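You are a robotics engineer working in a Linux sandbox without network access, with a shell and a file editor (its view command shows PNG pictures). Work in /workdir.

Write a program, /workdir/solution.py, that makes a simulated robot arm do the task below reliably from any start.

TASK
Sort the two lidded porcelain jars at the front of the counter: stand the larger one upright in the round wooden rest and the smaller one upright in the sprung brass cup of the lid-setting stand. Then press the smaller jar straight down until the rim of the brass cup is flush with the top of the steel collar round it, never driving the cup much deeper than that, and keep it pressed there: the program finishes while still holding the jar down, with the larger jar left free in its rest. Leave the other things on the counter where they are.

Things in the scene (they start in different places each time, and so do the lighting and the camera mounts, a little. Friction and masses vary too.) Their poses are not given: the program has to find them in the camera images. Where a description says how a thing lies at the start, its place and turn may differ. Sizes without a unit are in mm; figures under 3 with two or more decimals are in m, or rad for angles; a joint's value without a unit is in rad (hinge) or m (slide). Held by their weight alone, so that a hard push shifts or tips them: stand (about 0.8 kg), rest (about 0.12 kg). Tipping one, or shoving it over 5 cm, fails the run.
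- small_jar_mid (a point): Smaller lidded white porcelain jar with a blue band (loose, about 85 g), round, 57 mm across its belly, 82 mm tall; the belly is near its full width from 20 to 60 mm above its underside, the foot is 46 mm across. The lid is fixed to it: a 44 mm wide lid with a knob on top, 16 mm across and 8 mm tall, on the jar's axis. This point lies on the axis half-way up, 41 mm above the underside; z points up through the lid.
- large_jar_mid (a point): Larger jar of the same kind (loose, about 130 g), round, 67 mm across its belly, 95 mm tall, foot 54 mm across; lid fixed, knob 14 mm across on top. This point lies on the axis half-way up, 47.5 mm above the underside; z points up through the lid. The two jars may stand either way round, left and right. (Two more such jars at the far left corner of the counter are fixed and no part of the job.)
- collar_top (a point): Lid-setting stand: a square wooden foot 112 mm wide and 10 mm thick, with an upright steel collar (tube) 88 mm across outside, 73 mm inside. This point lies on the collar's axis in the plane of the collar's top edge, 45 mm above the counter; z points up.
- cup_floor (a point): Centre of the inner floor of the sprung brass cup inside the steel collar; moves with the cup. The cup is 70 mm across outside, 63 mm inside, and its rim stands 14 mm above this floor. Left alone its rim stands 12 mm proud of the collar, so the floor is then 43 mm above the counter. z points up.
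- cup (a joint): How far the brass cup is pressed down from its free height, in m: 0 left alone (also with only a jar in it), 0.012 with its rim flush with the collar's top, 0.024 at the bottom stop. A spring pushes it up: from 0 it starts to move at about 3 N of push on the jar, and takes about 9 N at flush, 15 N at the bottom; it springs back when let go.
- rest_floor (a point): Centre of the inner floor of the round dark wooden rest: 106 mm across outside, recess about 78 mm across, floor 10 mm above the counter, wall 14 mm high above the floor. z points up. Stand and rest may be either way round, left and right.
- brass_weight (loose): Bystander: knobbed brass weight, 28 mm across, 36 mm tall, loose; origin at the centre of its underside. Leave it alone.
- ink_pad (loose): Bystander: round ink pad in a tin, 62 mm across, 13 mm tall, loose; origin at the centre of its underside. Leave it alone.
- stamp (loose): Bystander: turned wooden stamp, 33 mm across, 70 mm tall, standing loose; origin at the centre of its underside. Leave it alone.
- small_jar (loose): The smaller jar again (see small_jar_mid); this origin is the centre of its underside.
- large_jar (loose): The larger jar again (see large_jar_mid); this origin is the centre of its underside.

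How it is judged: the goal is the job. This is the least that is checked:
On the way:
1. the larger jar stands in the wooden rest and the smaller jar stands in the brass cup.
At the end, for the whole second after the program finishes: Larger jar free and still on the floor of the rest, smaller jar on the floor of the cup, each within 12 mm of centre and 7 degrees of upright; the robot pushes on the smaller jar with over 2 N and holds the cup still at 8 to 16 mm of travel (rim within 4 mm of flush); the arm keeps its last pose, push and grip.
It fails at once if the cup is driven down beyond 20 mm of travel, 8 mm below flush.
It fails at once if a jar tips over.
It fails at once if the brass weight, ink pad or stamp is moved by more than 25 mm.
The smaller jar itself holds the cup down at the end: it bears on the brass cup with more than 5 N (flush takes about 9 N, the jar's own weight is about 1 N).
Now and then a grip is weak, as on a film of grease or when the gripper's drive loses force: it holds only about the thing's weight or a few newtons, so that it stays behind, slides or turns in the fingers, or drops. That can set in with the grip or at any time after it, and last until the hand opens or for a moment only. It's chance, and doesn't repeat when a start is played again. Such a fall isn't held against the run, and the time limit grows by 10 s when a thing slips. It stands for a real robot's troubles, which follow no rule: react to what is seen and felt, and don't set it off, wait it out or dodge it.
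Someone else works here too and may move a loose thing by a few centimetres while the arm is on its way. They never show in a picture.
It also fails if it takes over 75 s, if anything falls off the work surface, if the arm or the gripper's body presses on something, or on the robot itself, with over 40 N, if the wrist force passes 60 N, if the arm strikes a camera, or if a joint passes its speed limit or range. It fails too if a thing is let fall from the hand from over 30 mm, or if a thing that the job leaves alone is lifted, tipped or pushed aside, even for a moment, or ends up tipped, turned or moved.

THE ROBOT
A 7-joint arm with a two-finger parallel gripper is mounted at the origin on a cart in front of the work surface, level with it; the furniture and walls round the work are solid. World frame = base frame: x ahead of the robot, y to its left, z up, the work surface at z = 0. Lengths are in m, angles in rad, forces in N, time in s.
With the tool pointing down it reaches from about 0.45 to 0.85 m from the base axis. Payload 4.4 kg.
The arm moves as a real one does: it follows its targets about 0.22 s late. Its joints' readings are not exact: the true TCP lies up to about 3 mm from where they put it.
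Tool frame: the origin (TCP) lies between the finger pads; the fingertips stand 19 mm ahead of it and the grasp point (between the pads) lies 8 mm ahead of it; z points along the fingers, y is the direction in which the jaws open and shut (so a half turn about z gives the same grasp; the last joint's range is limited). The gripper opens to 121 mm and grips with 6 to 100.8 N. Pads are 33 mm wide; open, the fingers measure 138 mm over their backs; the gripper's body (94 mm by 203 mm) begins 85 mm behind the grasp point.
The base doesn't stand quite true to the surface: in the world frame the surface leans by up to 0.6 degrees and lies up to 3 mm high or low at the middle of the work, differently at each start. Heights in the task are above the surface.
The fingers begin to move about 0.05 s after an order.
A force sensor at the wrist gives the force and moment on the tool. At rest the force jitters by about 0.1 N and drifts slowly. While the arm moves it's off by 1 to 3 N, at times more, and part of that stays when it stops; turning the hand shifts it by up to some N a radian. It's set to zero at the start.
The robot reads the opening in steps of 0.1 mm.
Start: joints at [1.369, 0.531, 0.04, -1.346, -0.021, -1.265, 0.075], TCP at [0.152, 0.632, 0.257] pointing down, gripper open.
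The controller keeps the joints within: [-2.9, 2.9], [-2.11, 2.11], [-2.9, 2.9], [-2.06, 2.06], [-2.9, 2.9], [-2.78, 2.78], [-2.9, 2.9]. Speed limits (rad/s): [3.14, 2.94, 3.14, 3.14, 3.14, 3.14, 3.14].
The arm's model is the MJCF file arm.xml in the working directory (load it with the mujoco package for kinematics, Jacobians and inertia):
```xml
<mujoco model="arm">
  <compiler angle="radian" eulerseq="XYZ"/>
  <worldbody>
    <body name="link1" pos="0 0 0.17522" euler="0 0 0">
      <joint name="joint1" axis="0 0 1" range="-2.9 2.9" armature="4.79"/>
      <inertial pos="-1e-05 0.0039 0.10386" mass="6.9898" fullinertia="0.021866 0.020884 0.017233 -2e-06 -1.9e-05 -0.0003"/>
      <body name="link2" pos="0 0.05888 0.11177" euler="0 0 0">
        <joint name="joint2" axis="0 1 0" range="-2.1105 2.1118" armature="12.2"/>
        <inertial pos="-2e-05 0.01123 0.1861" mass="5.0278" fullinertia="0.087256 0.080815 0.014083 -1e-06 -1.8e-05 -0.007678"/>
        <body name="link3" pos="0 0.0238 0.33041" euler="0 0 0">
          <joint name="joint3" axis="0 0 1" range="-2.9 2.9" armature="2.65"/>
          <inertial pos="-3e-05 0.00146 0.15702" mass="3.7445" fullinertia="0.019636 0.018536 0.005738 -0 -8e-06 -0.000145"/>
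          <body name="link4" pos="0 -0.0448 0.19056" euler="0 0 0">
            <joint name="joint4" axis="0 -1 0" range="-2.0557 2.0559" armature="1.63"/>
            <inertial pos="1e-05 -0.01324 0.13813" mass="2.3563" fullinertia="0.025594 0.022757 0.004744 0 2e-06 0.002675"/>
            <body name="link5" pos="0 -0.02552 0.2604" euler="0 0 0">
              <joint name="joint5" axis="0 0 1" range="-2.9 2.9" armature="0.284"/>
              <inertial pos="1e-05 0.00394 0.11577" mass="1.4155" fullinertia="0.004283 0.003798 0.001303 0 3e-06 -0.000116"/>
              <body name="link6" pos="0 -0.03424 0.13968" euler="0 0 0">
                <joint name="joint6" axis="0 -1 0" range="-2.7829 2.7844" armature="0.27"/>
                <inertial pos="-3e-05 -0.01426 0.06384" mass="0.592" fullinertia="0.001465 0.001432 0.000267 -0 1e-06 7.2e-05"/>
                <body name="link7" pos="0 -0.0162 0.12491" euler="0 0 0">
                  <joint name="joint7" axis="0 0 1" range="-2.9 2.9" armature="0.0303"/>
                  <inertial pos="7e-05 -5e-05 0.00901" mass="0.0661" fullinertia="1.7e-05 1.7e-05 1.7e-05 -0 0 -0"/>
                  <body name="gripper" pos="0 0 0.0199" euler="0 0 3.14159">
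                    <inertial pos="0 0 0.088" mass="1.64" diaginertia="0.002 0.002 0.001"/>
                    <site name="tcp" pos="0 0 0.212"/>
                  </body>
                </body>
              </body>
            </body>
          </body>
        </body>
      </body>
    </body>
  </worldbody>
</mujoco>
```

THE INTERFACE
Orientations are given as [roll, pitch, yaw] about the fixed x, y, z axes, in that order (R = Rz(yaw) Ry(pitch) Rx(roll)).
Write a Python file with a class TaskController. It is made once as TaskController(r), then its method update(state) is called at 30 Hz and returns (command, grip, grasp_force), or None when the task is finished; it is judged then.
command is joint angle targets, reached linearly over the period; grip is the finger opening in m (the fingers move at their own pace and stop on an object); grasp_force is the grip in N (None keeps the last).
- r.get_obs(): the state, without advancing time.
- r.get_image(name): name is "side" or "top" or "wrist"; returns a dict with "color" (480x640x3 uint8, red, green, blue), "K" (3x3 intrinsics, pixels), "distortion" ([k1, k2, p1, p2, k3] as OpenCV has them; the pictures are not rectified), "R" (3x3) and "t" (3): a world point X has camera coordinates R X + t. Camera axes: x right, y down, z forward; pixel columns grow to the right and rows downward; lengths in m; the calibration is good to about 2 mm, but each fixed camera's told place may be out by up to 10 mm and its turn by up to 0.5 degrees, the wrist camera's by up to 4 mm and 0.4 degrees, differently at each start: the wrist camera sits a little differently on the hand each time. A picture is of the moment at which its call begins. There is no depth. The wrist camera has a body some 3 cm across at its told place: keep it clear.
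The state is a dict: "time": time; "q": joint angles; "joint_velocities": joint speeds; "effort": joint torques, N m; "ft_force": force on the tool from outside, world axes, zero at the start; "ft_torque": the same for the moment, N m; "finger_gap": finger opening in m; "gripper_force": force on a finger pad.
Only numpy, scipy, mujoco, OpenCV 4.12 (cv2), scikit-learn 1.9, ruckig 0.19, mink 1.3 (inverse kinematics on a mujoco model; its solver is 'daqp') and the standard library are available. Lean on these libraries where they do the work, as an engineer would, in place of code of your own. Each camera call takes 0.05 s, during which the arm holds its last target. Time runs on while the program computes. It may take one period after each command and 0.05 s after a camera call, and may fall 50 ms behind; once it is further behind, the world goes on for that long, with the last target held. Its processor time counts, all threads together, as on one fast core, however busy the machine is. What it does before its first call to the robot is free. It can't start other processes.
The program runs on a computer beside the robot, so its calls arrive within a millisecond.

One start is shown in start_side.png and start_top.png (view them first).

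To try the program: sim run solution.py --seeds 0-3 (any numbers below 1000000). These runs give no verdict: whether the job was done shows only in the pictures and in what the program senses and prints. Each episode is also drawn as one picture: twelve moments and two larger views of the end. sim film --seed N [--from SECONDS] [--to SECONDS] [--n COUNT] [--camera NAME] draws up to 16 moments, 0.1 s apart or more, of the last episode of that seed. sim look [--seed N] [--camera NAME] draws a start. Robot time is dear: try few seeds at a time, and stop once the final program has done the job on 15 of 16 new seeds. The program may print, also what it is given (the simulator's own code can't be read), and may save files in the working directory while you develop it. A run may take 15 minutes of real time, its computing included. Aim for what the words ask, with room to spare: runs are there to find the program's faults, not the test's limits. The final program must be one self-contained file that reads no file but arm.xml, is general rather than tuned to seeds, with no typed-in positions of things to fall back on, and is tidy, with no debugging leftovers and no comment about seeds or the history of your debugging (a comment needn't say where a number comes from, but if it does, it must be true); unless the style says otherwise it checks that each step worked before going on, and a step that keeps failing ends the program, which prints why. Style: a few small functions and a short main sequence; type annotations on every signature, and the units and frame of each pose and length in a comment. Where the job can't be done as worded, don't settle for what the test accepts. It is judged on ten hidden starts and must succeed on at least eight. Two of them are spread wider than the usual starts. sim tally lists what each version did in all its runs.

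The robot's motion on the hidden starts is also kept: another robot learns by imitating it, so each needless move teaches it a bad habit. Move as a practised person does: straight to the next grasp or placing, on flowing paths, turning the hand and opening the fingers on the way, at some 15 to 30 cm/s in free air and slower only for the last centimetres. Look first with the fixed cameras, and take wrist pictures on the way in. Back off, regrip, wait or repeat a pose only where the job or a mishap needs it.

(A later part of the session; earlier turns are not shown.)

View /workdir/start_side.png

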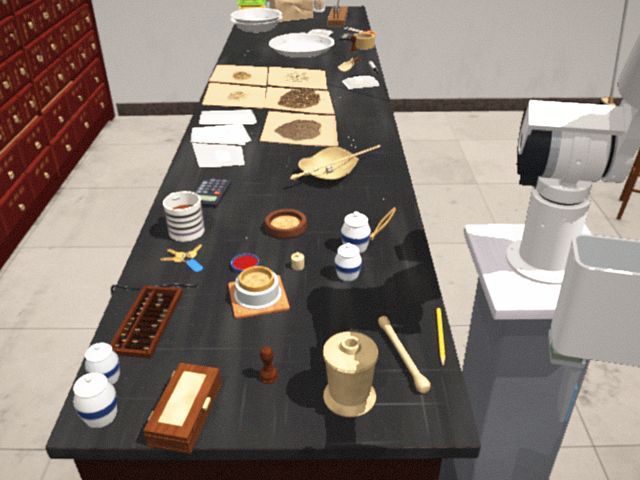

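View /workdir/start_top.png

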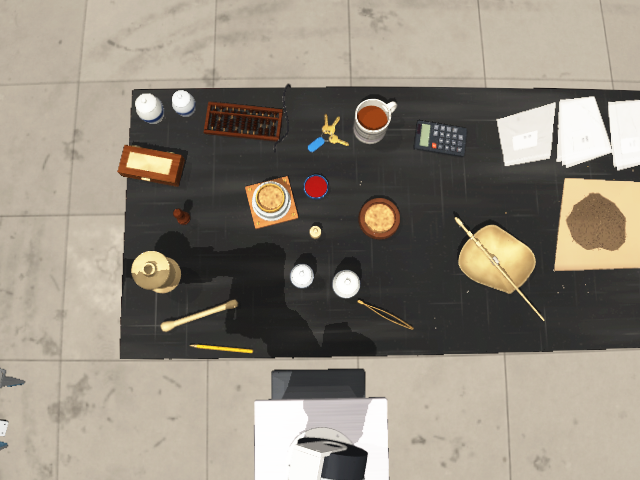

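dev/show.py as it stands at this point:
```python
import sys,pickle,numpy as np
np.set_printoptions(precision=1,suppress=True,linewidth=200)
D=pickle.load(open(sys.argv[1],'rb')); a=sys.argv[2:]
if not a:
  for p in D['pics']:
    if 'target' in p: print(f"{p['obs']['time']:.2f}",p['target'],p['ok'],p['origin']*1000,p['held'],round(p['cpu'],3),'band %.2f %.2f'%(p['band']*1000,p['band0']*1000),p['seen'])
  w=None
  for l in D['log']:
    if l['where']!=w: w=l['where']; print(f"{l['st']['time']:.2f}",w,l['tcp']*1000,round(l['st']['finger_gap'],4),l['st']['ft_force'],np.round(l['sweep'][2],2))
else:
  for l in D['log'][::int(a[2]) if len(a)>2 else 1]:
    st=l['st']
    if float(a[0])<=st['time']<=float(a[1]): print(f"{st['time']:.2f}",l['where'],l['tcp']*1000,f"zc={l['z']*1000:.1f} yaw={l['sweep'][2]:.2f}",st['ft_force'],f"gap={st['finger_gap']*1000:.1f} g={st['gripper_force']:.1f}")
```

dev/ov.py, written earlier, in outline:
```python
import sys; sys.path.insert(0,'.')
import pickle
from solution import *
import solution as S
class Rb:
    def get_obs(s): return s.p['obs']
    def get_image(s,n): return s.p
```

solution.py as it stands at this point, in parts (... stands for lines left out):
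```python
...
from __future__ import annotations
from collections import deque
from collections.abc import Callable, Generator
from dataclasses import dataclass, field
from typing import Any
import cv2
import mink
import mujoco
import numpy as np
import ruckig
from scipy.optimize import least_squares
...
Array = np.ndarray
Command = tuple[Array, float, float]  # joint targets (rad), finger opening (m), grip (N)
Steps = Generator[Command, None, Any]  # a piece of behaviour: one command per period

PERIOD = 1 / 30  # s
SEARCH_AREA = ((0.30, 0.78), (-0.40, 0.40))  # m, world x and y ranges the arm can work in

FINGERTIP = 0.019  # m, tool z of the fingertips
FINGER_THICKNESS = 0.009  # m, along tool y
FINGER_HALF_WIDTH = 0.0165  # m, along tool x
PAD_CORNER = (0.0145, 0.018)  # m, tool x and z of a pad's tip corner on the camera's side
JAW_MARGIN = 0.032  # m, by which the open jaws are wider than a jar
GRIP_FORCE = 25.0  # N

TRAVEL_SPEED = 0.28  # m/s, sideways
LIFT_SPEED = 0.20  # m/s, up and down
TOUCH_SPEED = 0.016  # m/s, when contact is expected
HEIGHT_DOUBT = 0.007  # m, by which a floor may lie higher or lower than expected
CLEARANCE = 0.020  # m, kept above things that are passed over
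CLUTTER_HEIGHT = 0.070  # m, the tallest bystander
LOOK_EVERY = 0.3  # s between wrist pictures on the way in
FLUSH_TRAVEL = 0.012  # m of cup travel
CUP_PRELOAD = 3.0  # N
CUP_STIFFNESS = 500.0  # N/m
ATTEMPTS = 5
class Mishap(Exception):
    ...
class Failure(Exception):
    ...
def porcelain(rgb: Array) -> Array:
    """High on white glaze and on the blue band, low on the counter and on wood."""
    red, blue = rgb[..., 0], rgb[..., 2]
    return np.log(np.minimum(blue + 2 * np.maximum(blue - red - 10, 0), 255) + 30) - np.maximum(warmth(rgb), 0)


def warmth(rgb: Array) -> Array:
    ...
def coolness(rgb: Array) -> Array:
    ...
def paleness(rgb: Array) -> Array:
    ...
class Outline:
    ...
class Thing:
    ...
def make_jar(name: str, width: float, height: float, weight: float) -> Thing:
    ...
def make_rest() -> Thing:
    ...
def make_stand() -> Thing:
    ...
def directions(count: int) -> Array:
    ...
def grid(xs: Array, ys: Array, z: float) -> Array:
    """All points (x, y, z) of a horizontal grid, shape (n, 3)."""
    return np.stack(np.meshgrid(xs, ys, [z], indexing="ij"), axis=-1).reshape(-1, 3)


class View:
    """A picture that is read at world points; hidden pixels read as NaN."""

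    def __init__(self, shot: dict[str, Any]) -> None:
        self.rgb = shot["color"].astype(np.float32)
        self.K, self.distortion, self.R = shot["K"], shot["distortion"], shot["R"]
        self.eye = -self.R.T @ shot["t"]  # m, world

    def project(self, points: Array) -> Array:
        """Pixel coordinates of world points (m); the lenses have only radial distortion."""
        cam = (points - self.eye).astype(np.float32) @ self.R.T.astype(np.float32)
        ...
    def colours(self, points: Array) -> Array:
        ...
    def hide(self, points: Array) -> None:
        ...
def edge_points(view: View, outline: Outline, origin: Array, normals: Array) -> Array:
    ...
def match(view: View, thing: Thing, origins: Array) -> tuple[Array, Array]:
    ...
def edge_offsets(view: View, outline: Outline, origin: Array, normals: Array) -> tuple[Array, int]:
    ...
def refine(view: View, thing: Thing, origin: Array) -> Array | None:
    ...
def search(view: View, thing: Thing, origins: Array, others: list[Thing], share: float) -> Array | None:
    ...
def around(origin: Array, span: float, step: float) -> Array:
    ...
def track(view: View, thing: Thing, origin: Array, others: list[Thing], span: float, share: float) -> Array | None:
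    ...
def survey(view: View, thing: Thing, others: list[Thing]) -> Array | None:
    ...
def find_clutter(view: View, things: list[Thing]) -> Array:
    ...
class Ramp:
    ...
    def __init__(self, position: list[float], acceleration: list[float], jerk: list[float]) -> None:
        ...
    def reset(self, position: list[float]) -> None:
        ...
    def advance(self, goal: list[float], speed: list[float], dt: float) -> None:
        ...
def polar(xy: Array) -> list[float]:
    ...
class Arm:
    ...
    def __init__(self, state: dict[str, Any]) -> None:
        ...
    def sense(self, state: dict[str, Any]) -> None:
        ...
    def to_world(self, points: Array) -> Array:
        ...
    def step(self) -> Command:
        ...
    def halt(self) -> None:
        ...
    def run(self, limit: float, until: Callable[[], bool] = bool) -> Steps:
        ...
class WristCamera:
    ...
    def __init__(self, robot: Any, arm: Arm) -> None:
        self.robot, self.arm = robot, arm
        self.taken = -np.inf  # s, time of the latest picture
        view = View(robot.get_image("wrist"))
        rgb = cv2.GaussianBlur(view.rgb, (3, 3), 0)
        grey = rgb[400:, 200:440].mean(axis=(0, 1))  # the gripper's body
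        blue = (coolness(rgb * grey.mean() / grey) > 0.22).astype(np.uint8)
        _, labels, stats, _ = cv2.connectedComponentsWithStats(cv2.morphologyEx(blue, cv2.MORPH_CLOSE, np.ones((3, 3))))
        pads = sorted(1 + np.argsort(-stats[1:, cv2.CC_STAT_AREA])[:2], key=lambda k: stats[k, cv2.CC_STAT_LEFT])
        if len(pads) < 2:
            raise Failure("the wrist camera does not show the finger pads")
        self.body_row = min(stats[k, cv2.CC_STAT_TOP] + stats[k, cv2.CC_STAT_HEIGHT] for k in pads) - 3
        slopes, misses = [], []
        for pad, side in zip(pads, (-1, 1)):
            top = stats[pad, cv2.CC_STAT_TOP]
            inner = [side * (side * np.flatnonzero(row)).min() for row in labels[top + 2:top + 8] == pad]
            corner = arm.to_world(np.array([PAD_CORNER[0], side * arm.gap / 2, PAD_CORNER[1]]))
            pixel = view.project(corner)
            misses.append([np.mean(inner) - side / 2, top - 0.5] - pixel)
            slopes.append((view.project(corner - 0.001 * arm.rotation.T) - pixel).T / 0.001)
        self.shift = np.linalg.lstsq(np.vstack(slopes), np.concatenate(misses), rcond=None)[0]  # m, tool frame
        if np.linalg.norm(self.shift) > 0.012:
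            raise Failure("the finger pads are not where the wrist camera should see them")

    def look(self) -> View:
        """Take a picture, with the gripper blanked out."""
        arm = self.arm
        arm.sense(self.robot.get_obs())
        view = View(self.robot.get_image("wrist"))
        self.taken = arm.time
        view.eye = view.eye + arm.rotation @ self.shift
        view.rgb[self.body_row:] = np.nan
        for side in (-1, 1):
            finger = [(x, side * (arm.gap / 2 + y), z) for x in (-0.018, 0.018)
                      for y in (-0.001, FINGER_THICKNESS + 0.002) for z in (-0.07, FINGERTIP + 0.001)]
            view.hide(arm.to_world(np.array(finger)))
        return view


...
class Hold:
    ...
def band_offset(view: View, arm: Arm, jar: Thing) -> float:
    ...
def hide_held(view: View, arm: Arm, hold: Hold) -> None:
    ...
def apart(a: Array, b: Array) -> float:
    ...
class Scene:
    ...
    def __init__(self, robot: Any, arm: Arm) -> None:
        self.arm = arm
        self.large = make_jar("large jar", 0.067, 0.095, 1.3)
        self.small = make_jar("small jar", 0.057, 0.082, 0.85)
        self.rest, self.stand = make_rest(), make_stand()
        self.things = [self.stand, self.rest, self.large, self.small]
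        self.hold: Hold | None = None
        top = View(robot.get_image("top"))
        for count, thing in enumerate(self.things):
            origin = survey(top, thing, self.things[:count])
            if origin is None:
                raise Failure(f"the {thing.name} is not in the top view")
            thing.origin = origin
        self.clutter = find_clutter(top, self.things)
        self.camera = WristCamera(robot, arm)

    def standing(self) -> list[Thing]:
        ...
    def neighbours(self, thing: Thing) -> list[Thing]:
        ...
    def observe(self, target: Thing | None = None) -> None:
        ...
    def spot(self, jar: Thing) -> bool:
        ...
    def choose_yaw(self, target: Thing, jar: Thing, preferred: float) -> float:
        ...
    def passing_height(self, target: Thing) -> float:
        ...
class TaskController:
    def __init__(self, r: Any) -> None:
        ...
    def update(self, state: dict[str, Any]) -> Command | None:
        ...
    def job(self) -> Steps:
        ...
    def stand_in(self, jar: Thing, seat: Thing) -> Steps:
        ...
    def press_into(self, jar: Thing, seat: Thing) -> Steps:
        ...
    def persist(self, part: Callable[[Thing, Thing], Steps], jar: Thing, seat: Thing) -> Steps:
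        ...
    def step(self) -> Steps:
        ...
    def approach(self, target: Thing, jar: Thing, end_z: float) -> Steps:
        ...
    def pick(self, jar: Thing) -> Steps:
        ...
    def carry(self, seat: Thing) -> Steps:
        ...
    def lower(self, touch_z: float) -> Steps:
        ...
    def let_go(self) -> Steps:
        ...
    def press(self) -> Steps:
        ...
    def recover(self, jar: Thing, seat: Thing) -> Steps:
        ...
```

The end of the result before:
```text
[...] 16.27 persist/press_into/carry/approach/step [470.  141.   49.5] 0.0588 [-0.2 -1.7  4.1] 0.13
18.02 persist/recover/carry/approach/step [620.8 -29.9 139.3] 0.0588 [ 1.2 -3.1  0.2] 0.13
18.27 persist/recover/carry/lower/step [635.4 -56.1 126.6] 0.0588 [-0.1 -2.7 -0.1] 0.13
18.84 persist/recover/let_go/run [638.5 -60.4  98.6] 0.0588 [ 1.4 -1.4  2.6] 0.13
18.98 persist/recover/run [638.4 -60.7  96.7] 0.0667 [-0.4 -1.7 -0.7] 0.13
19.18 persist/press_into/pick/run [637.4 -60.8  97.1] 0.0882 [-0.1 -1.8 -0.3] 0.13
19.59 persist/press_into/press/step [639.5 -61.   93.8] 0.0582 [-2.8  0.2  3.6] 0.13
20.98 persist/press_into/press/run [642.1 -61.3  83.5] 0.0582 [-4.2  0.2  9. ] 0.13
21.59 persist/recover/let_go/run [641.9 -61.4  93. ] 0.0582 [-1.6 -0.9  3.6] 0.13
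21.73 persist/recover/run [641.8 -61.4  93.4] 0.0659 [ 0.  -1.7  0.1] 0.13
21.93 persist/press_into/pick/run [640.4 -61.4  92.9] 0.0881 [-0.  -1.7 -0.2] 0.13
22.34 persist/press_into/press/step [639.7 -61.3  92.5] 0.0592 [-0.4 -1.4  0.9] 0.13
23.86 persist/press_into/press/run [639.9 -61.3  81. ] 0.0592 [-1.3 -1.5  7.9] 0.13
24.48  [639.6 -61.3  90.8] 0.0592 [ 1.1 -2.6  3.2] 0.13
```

```bash
cd /workdir; f=data/run_3807960652.pkl; python dev/show.py $f 7.9 8.5; python dev/show.py $f 10.7 13.9; python - <<'E'
import pickle,cv2,numpy as np
D=pickle.load(open('/workdir/data/run_3807960652.pkl','rb'))
L=[]
for p in D['pics']:
    if p['name']=='wrist' and p['obs']['time']>4.5:
        im=p['color'][130:360,180:460].copy(); cv2.putText(im,'%.1f'%p['obs']['time'],(3,20),0,.7,(255,255,0),2); L.append(im)
while len(L)%7: L.append(L[0]*0)
cv2.imwrite('/workdir/pics/z.png',np.vstack([np.hstack(L[i:i+7]) for i in range(0,len(L),7)])[...,::-1])
E
```

View /workdir/pics/z.png

```text
7.92 persist/stand_in/carry/approach/step [633.4 183.6 106.4] zc=72.5 yaw=0.13 [-0.4 -0.6 -1.2] gap=65.3 g=25.0
7.96 persist/stand_in/carry/approach/step [634.2 184.3 100.5] zc=71.8 yaw=0.13 [ 0.2 -1.2 -1.1] gap=65.3 g=25.0
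7.99 persist/stand_in/carry/approach/step [634.7 184.5  94.7] zc=71.7 yaw=0.13 [-0.2 -1.7 -1.1] gap=65.3 g=25.0
8.03 persist/stand_in/carry/approach/step [635.  184.6  89.4] zc=71.7 yaw=0.13 [ 0.2 -2.2 -1.9] gap=65.3 g=25.0
8.11 persist/stand_in/carry/lower/step [635.4 184.7  79.7] zc=71.0 yaw=0.13 [-0.4 -1.5 -2.9] gap=65.3 g=25.0
8.14 persist/stand_in/carry/lower/step [635.6 184.8  77.4] zc=70.5 yaw=0.13 [-0.3 -1.7 -2.4] gap=65.3 g=25.0
8.18 persist/stand_in/carry/lower/step [635.9 184.9  75.8] zc=69.9 yaw=0.13 [-0.6 -1.6 -2.5] gap=65.3 g=25.0
8.21 persist/stand_in/carry/lower/step [636.3 185.   74.8] zc=69.3 yaw=0.13 [-0.4 -1.8 -1.9] gap=65.3 g=25.0
8.24 persist/recover/let_go/run [636.7 185.2  74.1] zc=74.1 yaw=0.13 [-0.7 -2.   1.1] gap=65.3 g=25.0
8.28 persist/recover/let_go/run [637.2 185.2  73.8] zc=74.1 yaw=0.13 [-1.1 -2.3 12.3] gap=65.3 g=25.0
8.31 persist/recover/let_go/run [637.6 185.2  73.6] zc=74.1 yaw=0.13 [ 0.5 -2.7  3.8] gap=65.9 g=2.3
8.34 persist/recover/let_go/run [637.7 185.2  73.5] zc=74.1 yaw=0.13 [ 0.1 -1.6  0.2] gap=68.9 g=0.0
8.38 persist/recover/let_go/run [637.8 185.2  73.4] zc=74.1 yaw=0.13 [-0.4 -2.  -0.6] gap=73.1 g=0.0
8.41 persist/recover/run [637.8 185.2  73.5] zc=74.1 yaw=0.13 [-0.  -1.5  0.4] gap=78.0 g=0.0
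8.44 persist/recover/run [637.8 185.2  73.5] zc=74.1 yaw=0.13 [ 0.2 -1.6  0.2] gap=83.1 g=0.0
8.47 persist/recover/run [637.8 185.1  73.4] zc=74.1 yaw=0.13 [ 0.  -1.7 -0. ] gap=88.6 g=0.0
10.71 persist/press_into/pick/run [539.7 104.2  50.8] zc=48.5 yaw=0.13 [-0.5 -1.7  0.1] gap=81.2 g=0.0
10.74 persist/press_into/pick/run [539.8 104.2  50.5] zc=48.5 yaw=0.13 [-0.2 -1.7  0.1] gap=76.3 g=0.0
10.78 persist/press_into/pick/run [539.9 104.2  50.3] zc=48.5 yaw=0.13 [-0.3 -1.8  0.1] gap=71.1 g=0.0
10.81 persist/press_into/pick/run [539.9 104.2  50.1] zc=48.5 yaw=0.13 [-0.4 -1.7  0.1] gap=65.8 g=0.0
10.84 persist/press_into/pick/run [539.9 104.2  49.9] zc=48.5 yaw=0.13 [-0.4 -1.7  0.2] gap=60.4 g=0.0
10.88 persist/press_into/pick/run [539.9 104.2  49.8] zc=48.5 yaw=0.13 [-1.2 -1.3  6. ] gap=56.5 g=25.1
10.91 persist/press_into/pick/run [539.9 104.2  49.7] zc=48.5 yaw=0.13 [-1.4 -1.   9.5] gap=56.5 g=25.0
10.94 persist/press_into/carry/approach/step [540.  104.2  49.8] zc=48.6 yaw=0.13 [-1.3 -1.1  9.3] gap=56.5 g=25.0
11.03 persist/press_into/carry/approach/step [540.  104.2  49.7] zc=50.6 yaw=0.13 [-1.7 -1.2  9.4] gap=56.5 g=25.0
11.06 persist/press_into/carry/approach/step [540.  104.2  49.7] zc=53.0 yaw=0.13 [ 0.5 -1.3  2. ] gap=56.5 g=25.0
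11.09 persist/press_into/carry/approach/step [540.  104.3  49.6] zc=56.3 yaw=0.13 [ 0.1 -1.7  0.6] gap=56.8 g=7.8
11.12 persist/press_into/carry/approach/step [540.  104.3  49.6] zc=60.6 yaw=0.13 [-0.4 -1.6 -0.2] gap=56.9 g=3.6
11.16 persist/press_into/carry/approach/step [540.  104.2  49.7] zc=65.9 yaw=0.13 [ 0.3 -1.6 -0.6] gap=56.9 g=3.0
11.19 persist/press_into/carry/approach/step [539.5 104.1  50. ] zc=71.9 yaw=0.13 [ 0.  -1.2 -0.8] gap=56.9 g=2.9
11.22 persist/press_into/carry/approach/step [538.8 103.9  50.9] zc=78.4 yaw=0.13 [-0.8 -1.8 -1.4] gap=56.9 g=2.9
11.26 persist/press_into/carry/approach/step [538.2 103.8  52.7] zc=85.1 yaw=0.13 [-0.6 -2.  -1.3] gap=56.9 g=2.8
11.29 persist/press_into/carry/approach/step [538.  103.7  55.3] zc=91.8 yaw=0.13 [-0.8 -2.  -1.7] gap=56.8 g=2.8
11.32 persist/press_into/carry/approach/step [538.  103.7  58.9] zc=98.4 yaw=0.13 [-0.5 -2.1 -1.6] gap=56.8 g=2.8
11.36 persist/press_into/carry/approach/step [538.2 103.8  63.3] zc=105.1 yaw=0.13 [-0.2 -1.2 -2.6] gap=55.4 g=26.1
11.39 persist/recover/lower/step [538.5 103.9  68.3] zc=68.3 yaw=0.13 [-0.4 -1.3 -2. ] gap=55.2 g=25.0
11.43 persist/recover/lower/step [538.9 104.   73.8] zc=68.0 yaw=0.13 [-0.3 -1.7 -1.4] gap=55.2 g=25.0
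11.46 persist/recover/let_go/run [539.5 104.1  79.2] zc=79.2 yaw=0.13 [-0.9 -2.   2.5] gap=55.2 g=25.0
11.49 persist/recover/let_go/run [540.8 104.5  82.6] zc=79.2 yaw=0.13 [ 0.5 -1.2  3.3] gap=55.2 g=25.0
11.53 persist/recover/let_go/run [541.6 104.7  83.3] zc=79.2 yaw=0.13 [ 0.3 -1.6  0.9] gap=55.8 g=4.0
11.56 persist/recover/let_go/run [541.7 104.7  82.8] zc=79.2 yaw=0.13 [-0.  -1.9  1. ] gap=58.8 g=0.0
11.59 persist/recover/let_go/run [541.3 104.6  81.9] zc=79.2 yaw=0.13 [-0.1 -2.   0.1] gap=63.0 g=0.0
11.62 persist/recover/run [540.8 104.5  80.9] zc=79.2 yaw=0.13 [-0.1 -1.7  0.1] gap=67.9 g=0.0
11.66 persist/recover/run [540.4 104.3  80.1] zc=79.2 yaw=0.13 [-0.3 -1.5 -0.1] gap=73.1 g=0.0
11.69 persist/recover/run [540.1 104.3  79.5] zc=79.2 yaw=0.13 [-0.5 -1.6 -0.2] gap=78.5 g=0.0
11.72 persist/recover/run [539.9 104.2  79.1] zc=79.2 yaw=0.13 [-0.4 -2.  -0.4] gap=83.5 g=0.0
11.76 persist/recover/run [539.8 104.2  78.9] zc=79.2 yaw=0.13 [-0.2 -1.7  0.1] gap=86.2 g=0.0
11.79 persist/recover/run [539.8 104.2  78.9] zc=79.2 yaw=0.13 [ 0.1 -1.8 -0.2] gap=87.7 g=0.0
11.82 persist/press_into/pick/run [539.8 104.2  78.9] zc=79.2 yaw=0.13 [-0.  -1.7  0. ] gap=88.3 g=0.0
11.91 persist/press_into/pick/run [539.9 104.2  78.9] zc=77.1 yaw=0.13 [-0.2 -1.5  0.1] gap=88.9 g=0.0
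11.94 persist/press_into/pick/run [539.9 104.2  78.9] zc=74.8 yaw=0.13 [-0.2 -1.8  0. ] gap=88.9 g=0.0
11.97 persist/press_into/pick/run [539.9 104.2  78.9] zc=71.6 yaw=0.13 [-0.  -1.5 -0. ] gap=88.9 g=0.0
12.01 persist/press_into/pick/run [540.  104.2  78.8] zc=67.9 yaw=0.13 [-0.1 -1.8  0.3] gap=88.9 g=0.0
12.04 persist/press_into/pick/run [540.1 104.4  78.5] zc=63.8 yaw=0.13 [-0.1 -1.8  0.3] gap=89.1 g=0.0
12.07 persist/press_into/pick/run [540.3 104.8  77.8] zc=59.7 yaw=0.13 [-0.1 -2.   0.7] gap=89.1 g=0.0
12.11 persist/press_into/pick/run [540.3 105.3  76.5] zc=56.0 yaw=0.13 [ 0.  -1.6  0.9] gap=89.1 g=0.0
12.14 persist/press_into/pick/run [540.4 106.   74.7] zc=52.8 yaw=0.13 [-0.3 -1.5  0.9] gap=89.1 g=0.0
12.18 persist/press_into/pick/run [540.3 106.7  72.3] zc=50.6 yaw=0.13 [-0.4 -1.6  0.7] gap=89.1 g=0.0
12.21 persist/press_into/pick/run [540.1 107.4  69.5] zc=49.3 yaw=0.13 [ 0.2 -1.2  1. ] gap=89.1 g=0.0
12.24 persist/press_into/pick/run [539.9 108.   66.3] zc=48.7 yaw=0.13 [-0.  -1.   0.5] gap=89.1 g=0.0
12.28 persist/press_into/pick/run [539.6 108.5  63. ] zc=48.5 yaw=0.13 [ 0.1 -1.6 -0.2] gap=89.1 g=0.0
12.31 persist/press_into/pick/run [539.2 108.9  59.9] zc=48.5 yaw=0.13 [-0.2 -1.5 -0.6] gap=89.1 g=0.0
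12.34 persist/press_into/pick/run [538.9 109.1  57.1] zc=48.5 yaw=0.13 [-0.4 -1.3 -0.6] gap=89.1 g=0.0
12.38 persist/press_into/pick/run [538.6 109.3  54.8] zc=48.5 yaw=0.13 [-0.5 -1.4 -0.6] gap=89.1 g=0.0
12.41 persist/press_into/pick/run [538.5 109.4  52.9] zc=48.5 yaw=0.13 [-0.4 -1.6 -0.8] gap=89.1 g=0.0
12.44 persist/press_into/pick/run [538.4 109.5  51.6] zc=48.5 yaw=0.13 [-0.6 -1.7 -0.7] gap=88.3 g=0.0
12.47 persist/press_into/pick/run [538.5 109.6  50.6] zc=48.5 yaw=0.13 [-0.5 -1.9 -0.3] gap=85.4 g=0.0
12.51 persist/press_into/pick/run [538.6 109.8  50. ] zc=48.5 yaw=0.13 [-0.5 -1.7 -0.2] gap=81.2 g=0.0
12.54 persist/press_into/pick/run [538.7 109.8  49.7] zc=48.5 yaw=0.13 [-0.2 -1.9 -0.3] gap=76.3 g=0.0
12.57 persist/press_into/pick/run [538.9 109.9  49.5] zc=48.5 yaw=0.13 [-0.2 -2.   0.3] gap=71.1 g=0.1
12.61 persist/press_into/pick/run [539.1 110.   49.4] zc=48.5 yaw=0.13 [-0.  -1.5  0.1] gap=65.8 g=0.1
12.64 persist/press_into/pick/run [539.2 110.   49.3] zc=48.5 yaw=0.13 [-0.  -1.5  0.2] gap=60.4 g=0.1
12.68 persist/press_into/pick/run [539.3 110.1  49.3] zc=48.5 yaw=0.13 [-0.2 -0.9  1.5] gap=55.6 g=26.0
12.71 persist/press_into/pick/run [539.3 110.1  49.3] zc=48.5 yaw=0.13 [-0.7 -1.6  2.7] gap=55.5 g=24.8
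12.74 persist/press_into/carry/approach/step [539.3 110.1  49.3] zc=48.6 yaw=0.13 [-0.5 -1.6  3. ] gap=55.5 g=24.8
12.82 persist/press_into/carry/approach/step [539.4 110.1  49.2] zc=50.6 yaw=0.13 [-1.1 -1.8  5.2] gap=55.5 g=24.9
12.86 persist/press_into/carry/approach/step [539.4 110.1  49.2] zc=53.0 yaw=0.13 [-1.  -1.9  6.3] gap=55.5 g=24.9
12.89 persist/press_into/carry/approach/step [539.4 110.2  49.2] zc=56.3 yaw=0.13 [-1.  -1.9  6.4] gap=55.5 g=24.9
12.93 persist/press_into/carry/approach/step [539.4 110.1  49.2] zc=60.6 yaw=0.13 [-1.1 -1.9  6. ] gap=55.5 g=24.9
12.96 persist/press_into/carry/approach/step [539.4 110.2  49.3] zc=65.9 yaw=0.13 [ 0.4 -1.3 -1.1] gap=55.5 g=24.8
12.99 persist/press_into/carry/approach/step [539.  110.1  49.7] zc=71.9 yaw=0.13 [ 0.6 -1.2 -1.6] gap=55.5 g=24.8
13.03 persist/press_into/carry/approach/step [538.3 109.9  50.6] zc=78.4 yaw=0.13 [-0.2 -1.4 -1.8] gap=55.5 g=24.8
13.06 persist/press_into/carry/approach/step [537.7 109.7  52.4] zc=85.1 yaw=0.13 [-0.6 -2.  -2.1] gap=55.5 g=24.8
13.09 persist/press_into/carry/approach/step [537.4 109.6  55. ] zc=91.8 yaw=0.13 [-0.9 -1.7 -2. ] gap=55.5 g=24.8
13.12 persist/press_into/carry/approach/step [537.4 109.6  58.6] zc=98.4 yaw=0.13 [-0.6 -1.8 -2.1] gap=55.5 g=24.8
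13.16 persist/press_into/carry/approach/step [537.7 109.7  63.1] zc=105.1 yaw=0.13 [-0.5 -1.6 -2.2] gap=55.5 g=24.8
13.19 persist/press_into/carry/approach/step [538.1 109.8  68.2] zc=111.8 yaw=0.13 [-0.1 -1.9 -2.2] gap=55.5 g=24.8
13.22 persist/press_into/carry/approach/step [538.5 109.9  73.7] zc=118.4 yaw=0.13 [-0.6 -1.7 -1.8] gap=55.5 g=24.8
13.26 persist/press_into/carry/approach/step [538.8 110.   79.6] zc=125.1 yaw=0.13 [ 0.2 -1.4 -1.6] gap=55.5 g=24.8
13.29 persist/press_into/carry/approach/step [539.  110.1  85.7] zc=131.8 yaw=0.13 [ 0.7 -1.9 -1.4] gap=55.5 g=24.8
13.32 persist/press_into/carry/approach/step [539.2 110.1  91.9] zc=138.5 yaw=0.13 [ 0.4 -2.3 -1.9] gap=55.5 g=24.8
13.36 persist/recover/lower/step [539.3 110.2  98.3] zc=98.2 yaw=0.13 [-0.  -2.  -1.3] gap=55.5 g=24.8
13.44 persist/recover/lower/step [539.7 110.2 114.2] zc=96.1 yaw=0.13 [-0.  -2.1 -0.1] gap=55.5 g=24.8
13.47 persist/recover/let_go/run [540.2 110.4 119.5] zc=119.5 yaw=0.13 [-0.8 -2.2  4.1] gap=55.5 g=24.8
13.51 persist/recover/let_go/run [541.4 110.8 121.7] zc=119.5 yaw=0.13 [ 0.6 -1.5  4.9] gap=55.5 g=24.8
13.54 persist/recover/let_go/run [542. 111. 121.] zc=119.5 yaw=0.13 [ 1.3 -1.6 -0.1] gap=56.1 g=2.4
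13.57 persist/recover/let_go/run [541.6 110.9 119.2] zc=119.5 yaw=0.13 [ 0.6 -1.6 -0.5] gap=59.0 g=0.0
13.61 persist/recover/let_go/run [540.7 110.7 117.7] zc=119.5 yaw=0.13 [-0.3 -1.4 -1.3] gap=63.3 g=0.0
13.64 persist/recover/run [540.1 110.5 116.8] zc=119.5 yaw=0.13 [-0.4 -1.7 -1. ] gap=68.1 g=0.0
13.68 persist/recover/run [539.6 110.3 116.5] zc=119.5 yaw=0.13 [-0.1 -1.9 -0.6] gap=73.3 g=0.0
13.71 persist/recover/run [539.2 110.2 116.5] zc=119.5 yaw=0.13 [-0.4 -1.8  0.1] gap=78.7 g=0.0
13.74 persist/recover/run [538.8 110.1 116.5] zc=119.5 yaw=0.13 [-0.5 -1.9 -0.4] gap=83.6 g=0.0
13.78 persist/recover/run [538.5 110.  116.7] zc=119.5 yaw=0.13 [-0.4 -1.6 -0.3] gap=86.3 g=0.0
13.81 persist/recover/run [538.4 110.  116.9] zc=119.5 yaw=0.13 [-0.2 -1.9  0.1] gap=87.7 g=0.0
13.84 persist/press_into/pick/approach/step [538.4 110.  117.2] zc=119.5 yaw=0.13 [-0.4 -1.7 -0. ] gap=88.3 g=0.0
```

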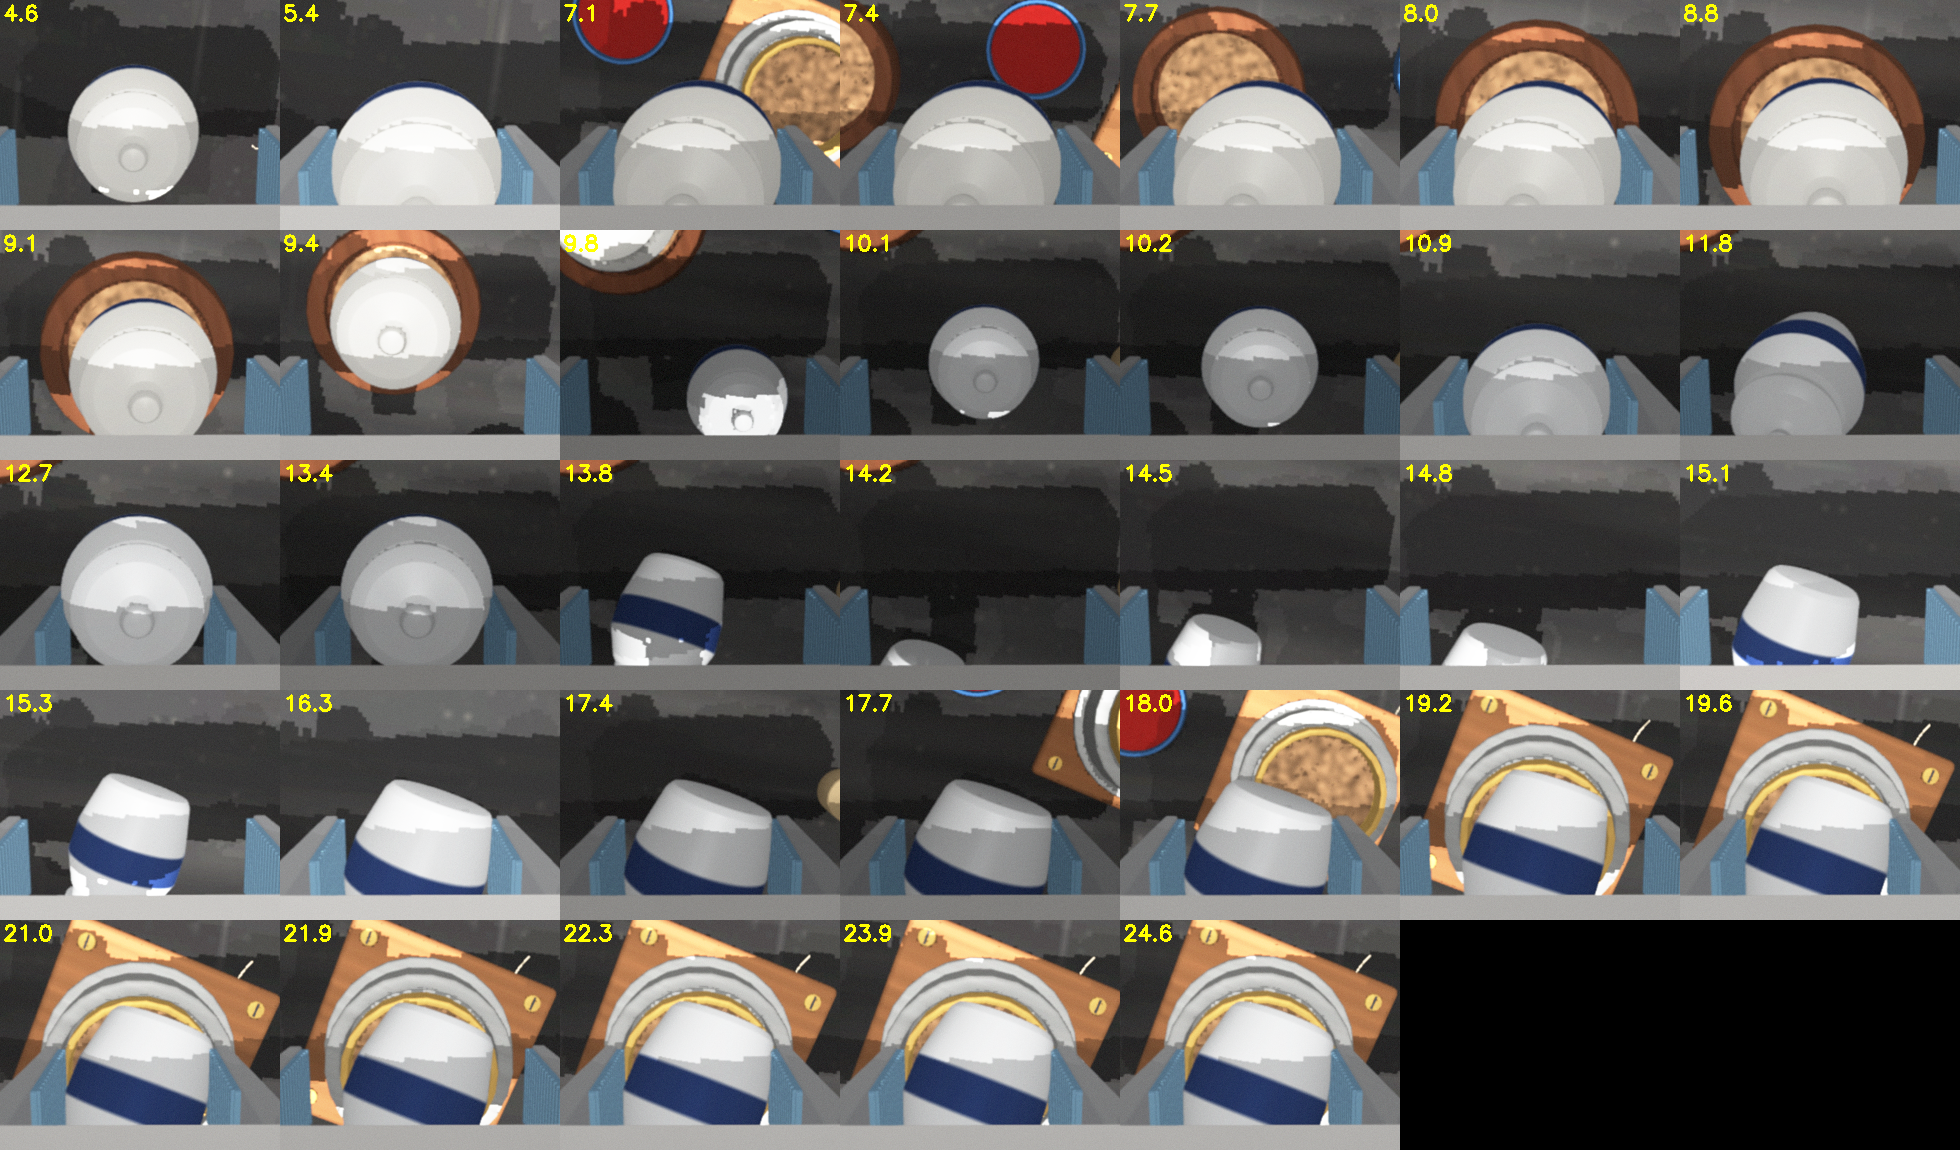

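```bash
cd /workdir; python - <<'E'
s=open('solution.py').read()
def rep(a,b):
    global s
    assert s.count(a)==1,a
    s=s.replace(a,b)
rep("""    return np.log(np.minimum(blue + 2 * np.maximum(blue - red - 10, 0), 255) + 30) - np.maximum(warmth(rgb), 0)""",
"""    glaze = (blue + 3 * np.maximum(blue - red - 10, 0)) * np.clip((0.22 - warmth(rgb)) / 0.14, 0, 1)
    return np.log(np.clip(glaze, 50, 255) + 30)""")
rep('''    def __init__(self, shot: dict[str, Any]) -> None:
        self.rgb = shot["color"].astype(np.float32)
''','''    def __init__(self, shot: dict[str, Any], grey_row: int) -> None:
        """The colours are balanced on the middle of `grey_row`, which shows mostly grey or black."""
        grey = np.median(shot["color"][grey_row - 30:grey_row + 30:3, 200:440:3], axis=(0, 1)) + 1
        self.rgb = cv2.transform(shot["color"], np.diag(grey.max() / grey)).astype(np.float32)
''')
rep('View(robot.get_image("wrist"))','View(robot.get_image("wrist"), GRIPPER_ROW)')
rep('View(self.robot.get_image("wrist"))','View(self.robot.get_image("wrist"), GRIPPER_ROW)')
rep('View(robot.get_image("top"))','View(robot.get_image("top"), COUNTER_ROW)')
rep("""        rgb = cv2.GaussianBlur(view.rgb, (3, 3), 0)
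        grey = rgb[400:, 200:440].mean(axis=(0, 1))  # the gripper's body
        blue = (coolness(rgb * grey.mean() / grey) > 0.22).astype(np.uint8)
""","""        blue = (coolness(cv2.GaussianBlur(view.rgb, (3, 3), 0)) > 0.22).astype(np.uint8)
""")
rep("\nFINGERTIP =","COUNTER_ROW = 270  # pixel row of the top view that runs over the black counter\nGRIPPER_ROW = 420  # pixel row of the wrist view that the grey gripper body fills\n\nFINGERTIP =")
open('solution.py','w').write(s)
E
cat > dev/acc.py <<'E'
import sys,glob; sys.path.insert(0,'dev')
from ov import *
np.set_printoptions(precision=1,suppress=True,linewidth=200)
last={}
ls=S.least_squares
def spy(*a,**k):
    r=ls(*a,**k); last['fun']=r.fun; return r
S.least_squares=spy
for f in sys.argv[1:]:
    print(f)
    for c,p,v,th in replay(f):
        g=search(v,th,around(th.origin,.024,.003),c.neighbours(th),.2)
        if g is None: continue
        last.clear(); o=refine(v,th,g)
        if not last: continue
        oo=g if o is None else o
        iv=sum(edge_offsets(v,ol,oo,directions(72))[1] for ol in th.outlines)
        print(f"{p['obs']['time']:.1f} {th.name:10s}",None if o is None else o*1000,'view %.2f'%(iv/72/len(th.outlines)),'score %.2f'%match(v,th,g[None])[0][0],' '.join('%.2f'%((abs(last['fun'])<t).sum()/iv) for t in(.7,1,1.5)))
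E
python dev/acc.py data/run_3807960652.pkl data/run_37633* data/run_37651*; python - <<'E'
import pickle,numpy as np,glob
np.set_printoptions(precision=2,suppress=True,linewidth=200)
for f in sorted(glob.glob('/workdir/data/run_*')):
    D=pickle.load(open(f,'rb')); V=np.array([l['st']['joint_velocities'] for l in D['log']]); i=abs(V).max(1).argmax(); print(f,D['log'][i]['st']['time'],V[i], 'weak',[round(l['st']['time'],2) for l in D['log'] if 'carry' in l['where'] and l['st']['gripper_force']<20])
E
```

```text
data/run_3807960652.pkl
3.9 large jar  [ 527.4 -203.8    0. ] view 0.33 score 0.80 0.96 1.00 1.00
4.2 large jar  [ 527.8 -202.5    0. ] view 1.00 score 0.92 0.97 1.00 1.00
4.5 large jar  [ 528.1 -202.     0. ] view 0.92 score 0.92 0.98 1.00 1.00
4.6 large jar  [ 528.3 -202.     0. ] view 0.81 score 0.92 0.98 1.00 1.00
7.1 rest       [635.2 189.    0. ] view 0.58 score 0.87 0.60 0.76 0.96
7.4 rest       [636.1 187.1   0. ] view 0.94 score 0.91 0.91 0.99 1.00
7.7 rest       [637.2 185.6   0. ] view 0.52 score 0.84 0.91 0.97 1.00
8.0 rest       [637.7 185.    0. ] view 0.42 score 0.85 0.80 0.92 1.00
8.8 large jar  [637.3 181.6  10. ] view 0.58 score 0.88 0.88 0.95 1.00
9.8 small jar  [538.5 103.3   0. ] view 0.64 score 0.88 0.78 0.91 1.00
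10.1 small jar  [539.1 104.1   0. ] view 1.00 score 0.92 0.82 0.97 1.00
10.2 small jar  [539.4 104.2   0. ] view 0.83 score 0.92 0.78 0.95 1.00
11.8 small jar  [538.8 110.2   0. ] view 0.68 score 0.84 0.37 0.49 0.71
13.8 small jar  [523.6 122.    0. ] view 0.72 score 0.75 0.33 0.40 0.62
14.5 small jar  [468.  139.5   0. ] view 0.42 score 0.81 0.40 0.47 0.67
14.8 small jar  None view 0.35 score 0.80 0.24 0.40 0.68
15.1 small jar  [469.7 140.4   0. ] view 0.60 score 0.84 0.28 0.40 0.70
15.3 small jar  [469.6 140.7   0. ] view 0.71 score 0.78 0.24 0.43 0.67
17.4 stand      [638.9 -60.3   0. ] view 0.45 score 0.85 0.75 1.00 1.00
17.7 stand      [637.9 -60.8   0. ] view 1.00 score 0.77 0.81 0.88 0.92
18.0 stand      [637.3 -61.3   0. ] view 0.57 score 0.82 0.73 0.91 1.00
19.2 small jar  None view 0.64 score 0.70 0.30 0.41 0.57
21.0 stand      [639.2 -62.3   0. ] view 0.21 score 0.76 0.97 1.00 1.00
21.9 small jar  [643.2 -63.6  43. ] view 0.61 score 0.72 0.27 0.39 0.61
23.9 stand      [639.8 -62.2   0. ] view 0.36 score 0.79 0.79 1.00 1.00
data/run_3763338971.pkl
2.9 large jar  [439.7  -5.1   0. ] view 0.36 score 0.82 1.00 1.00 1.00
3.2 large jar  [440.3  -4.3   0. ] view 0.72 score 0.90 0.87 1.00 1.00
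3.5 large jar  [440.6  -4.3   0. ] view 0.78 score 0.91 0.98 1.00 1.00
3.6 large jar  [440.7  -4.2   0. ] view 0.72 score 0.90 0.98 1.00 1.00
5.5 rest       [558.8 227.3   0. ] view 0.42 score 0.84 0.63 0.73 0.98
5.9 rest       [558.4 225.7   0. ] view 0.99 score 0.92 0.96 1.00 1.00
6.2 rest       [558.2 224.5   0. ] view 0.61 score 0.88 0.90 0.99 1.00
6.5 rest       [558.2 224.2   0. ] view 0.40 score 0.83 0.98 1.00 1.00
7.5 large jar  [558.1 223.4  10. ] view 0.54 score 0.87 1.00 1.00 1.00
7.8 small jar  [593.1 113.    0. ] view 0.39 score 0.79 0.86 0.89 0.96
8.1 small jar  None view 0.31 score 0.78 0.91 0.95 0.95
8.4 small jar  None view 0.28 score 0.78 1.00 1.00 1.00
8.8 small jar  [593.9 113.4   0. ] view 0.56 score 0.88 0.88 0.95 0.97
9.1 small jar  [594.  113.8   0. ] view 0.81 score 0.91 0.84 0.95 1.00
9.3 small jar  [594.  113.9   0. ] view 0.72 score 0.90 0.87 0.96 1.00
11.9 stand      [ 657.2 -220.2    0. ] view 0.26 score 0.61 0.76 0.87 0.87
12.2 stand      [ 656.7 -220.7    0. ] view 0.47 score 0.82 0.88 0.96 0.96
12.6 stand      [ 656.5 -220.9    0. ] view 0.44 score 0.84 0.97 0.98 1.00
14.8 stand      [ 656.8 -220.9    0. ] view 0.35 score 0.83 0.82 0.88 1.00
data/run_3765124496.pkl
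2.7 large jar  [504.   92.4   0. ] view 0.42 score 0.84 0.83 0.90 1.00
3.0 large jar  [504.8  94.7   0. ] view 1.00 score 0.92 0.92 0.99 1.00
3.4 large jar  [504.9  95.    0. ] view 1.00 score 0.92 0.97 1.00 1.00
3.5 large jar  [505.  95.   0.] view 0.85 score 0.92 0.97 1.00 1.00
5.1 rest       [584.9 -84.2   0. ] view 0.47 score 0.85 0.47 0.63 0.75
5.4 rest       [583.7 -83.    0. ] view 0.94 score 0.92 0.52 0.78 0.85
5.7 rest       [582.6 -83.    0. ] view 0.58 score 0.87 0.88 0.95 0.98
6.0 rest       [582.3 -82.9   0. ] view 0.43 score 0.85 1.00 1.00 1.00
7.5 large jar  [582.1 -83.3  10. ] view 0.57 score 0.88 0.98 1.00 1.00
8.4 small jar  [446.4   1.6   0. ] view 0.39 score 0.83 0.86 0.89 0.96
8.7 small jar  [448.6   2.4   0. ] view 1.00 score 0.92 0.78 0.94 1.00
8.9 small jar  [449.    2.4   0. ] view 0.93 score 0.92 0.67 0.81 1.00
11.0 stand      [625.5 179.4   0. ] view 0.74 score 0.83 0.85 0.92 0.94
11.3 stand      [626.1 178.5   0. ] view 0.68 score 0.89 0.90 0.95 0.98
11.7 stand      [626.1 177.7   0. ] view 0.44 score 0.85 0.94 0.94 1.00
13.7 stand      [626.7 177.7   0. ] view 0.39 score 0.82 0.75 1.00 1.00
/workdir/data/run_3763338971.pkl 8.6833 [-0.19 -0.    0.    0.01  0.   -0.   -1.65] weak []
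/workdir/data/run_3765124496.pkl 8.3333 [ 0.44 -0.39  0.   -0.66 -0.17  0.32  0.19] weak []
/workdir/data/run_3765414617.pkl 8.525 [ 0.23 -0.31 -0.   -0.56 -0.01  0.23  0.28] weak []
/workdir/data/run_3807960652.pkl 9.6917 [-0.11 -0.37  0.   -0.64 -0.    0.26 -0.11] weak [6.84, 6.88, 11.09, 11.12, 11.16, 11.19, 11.22, 11.26, 11.29, 11.32]
```

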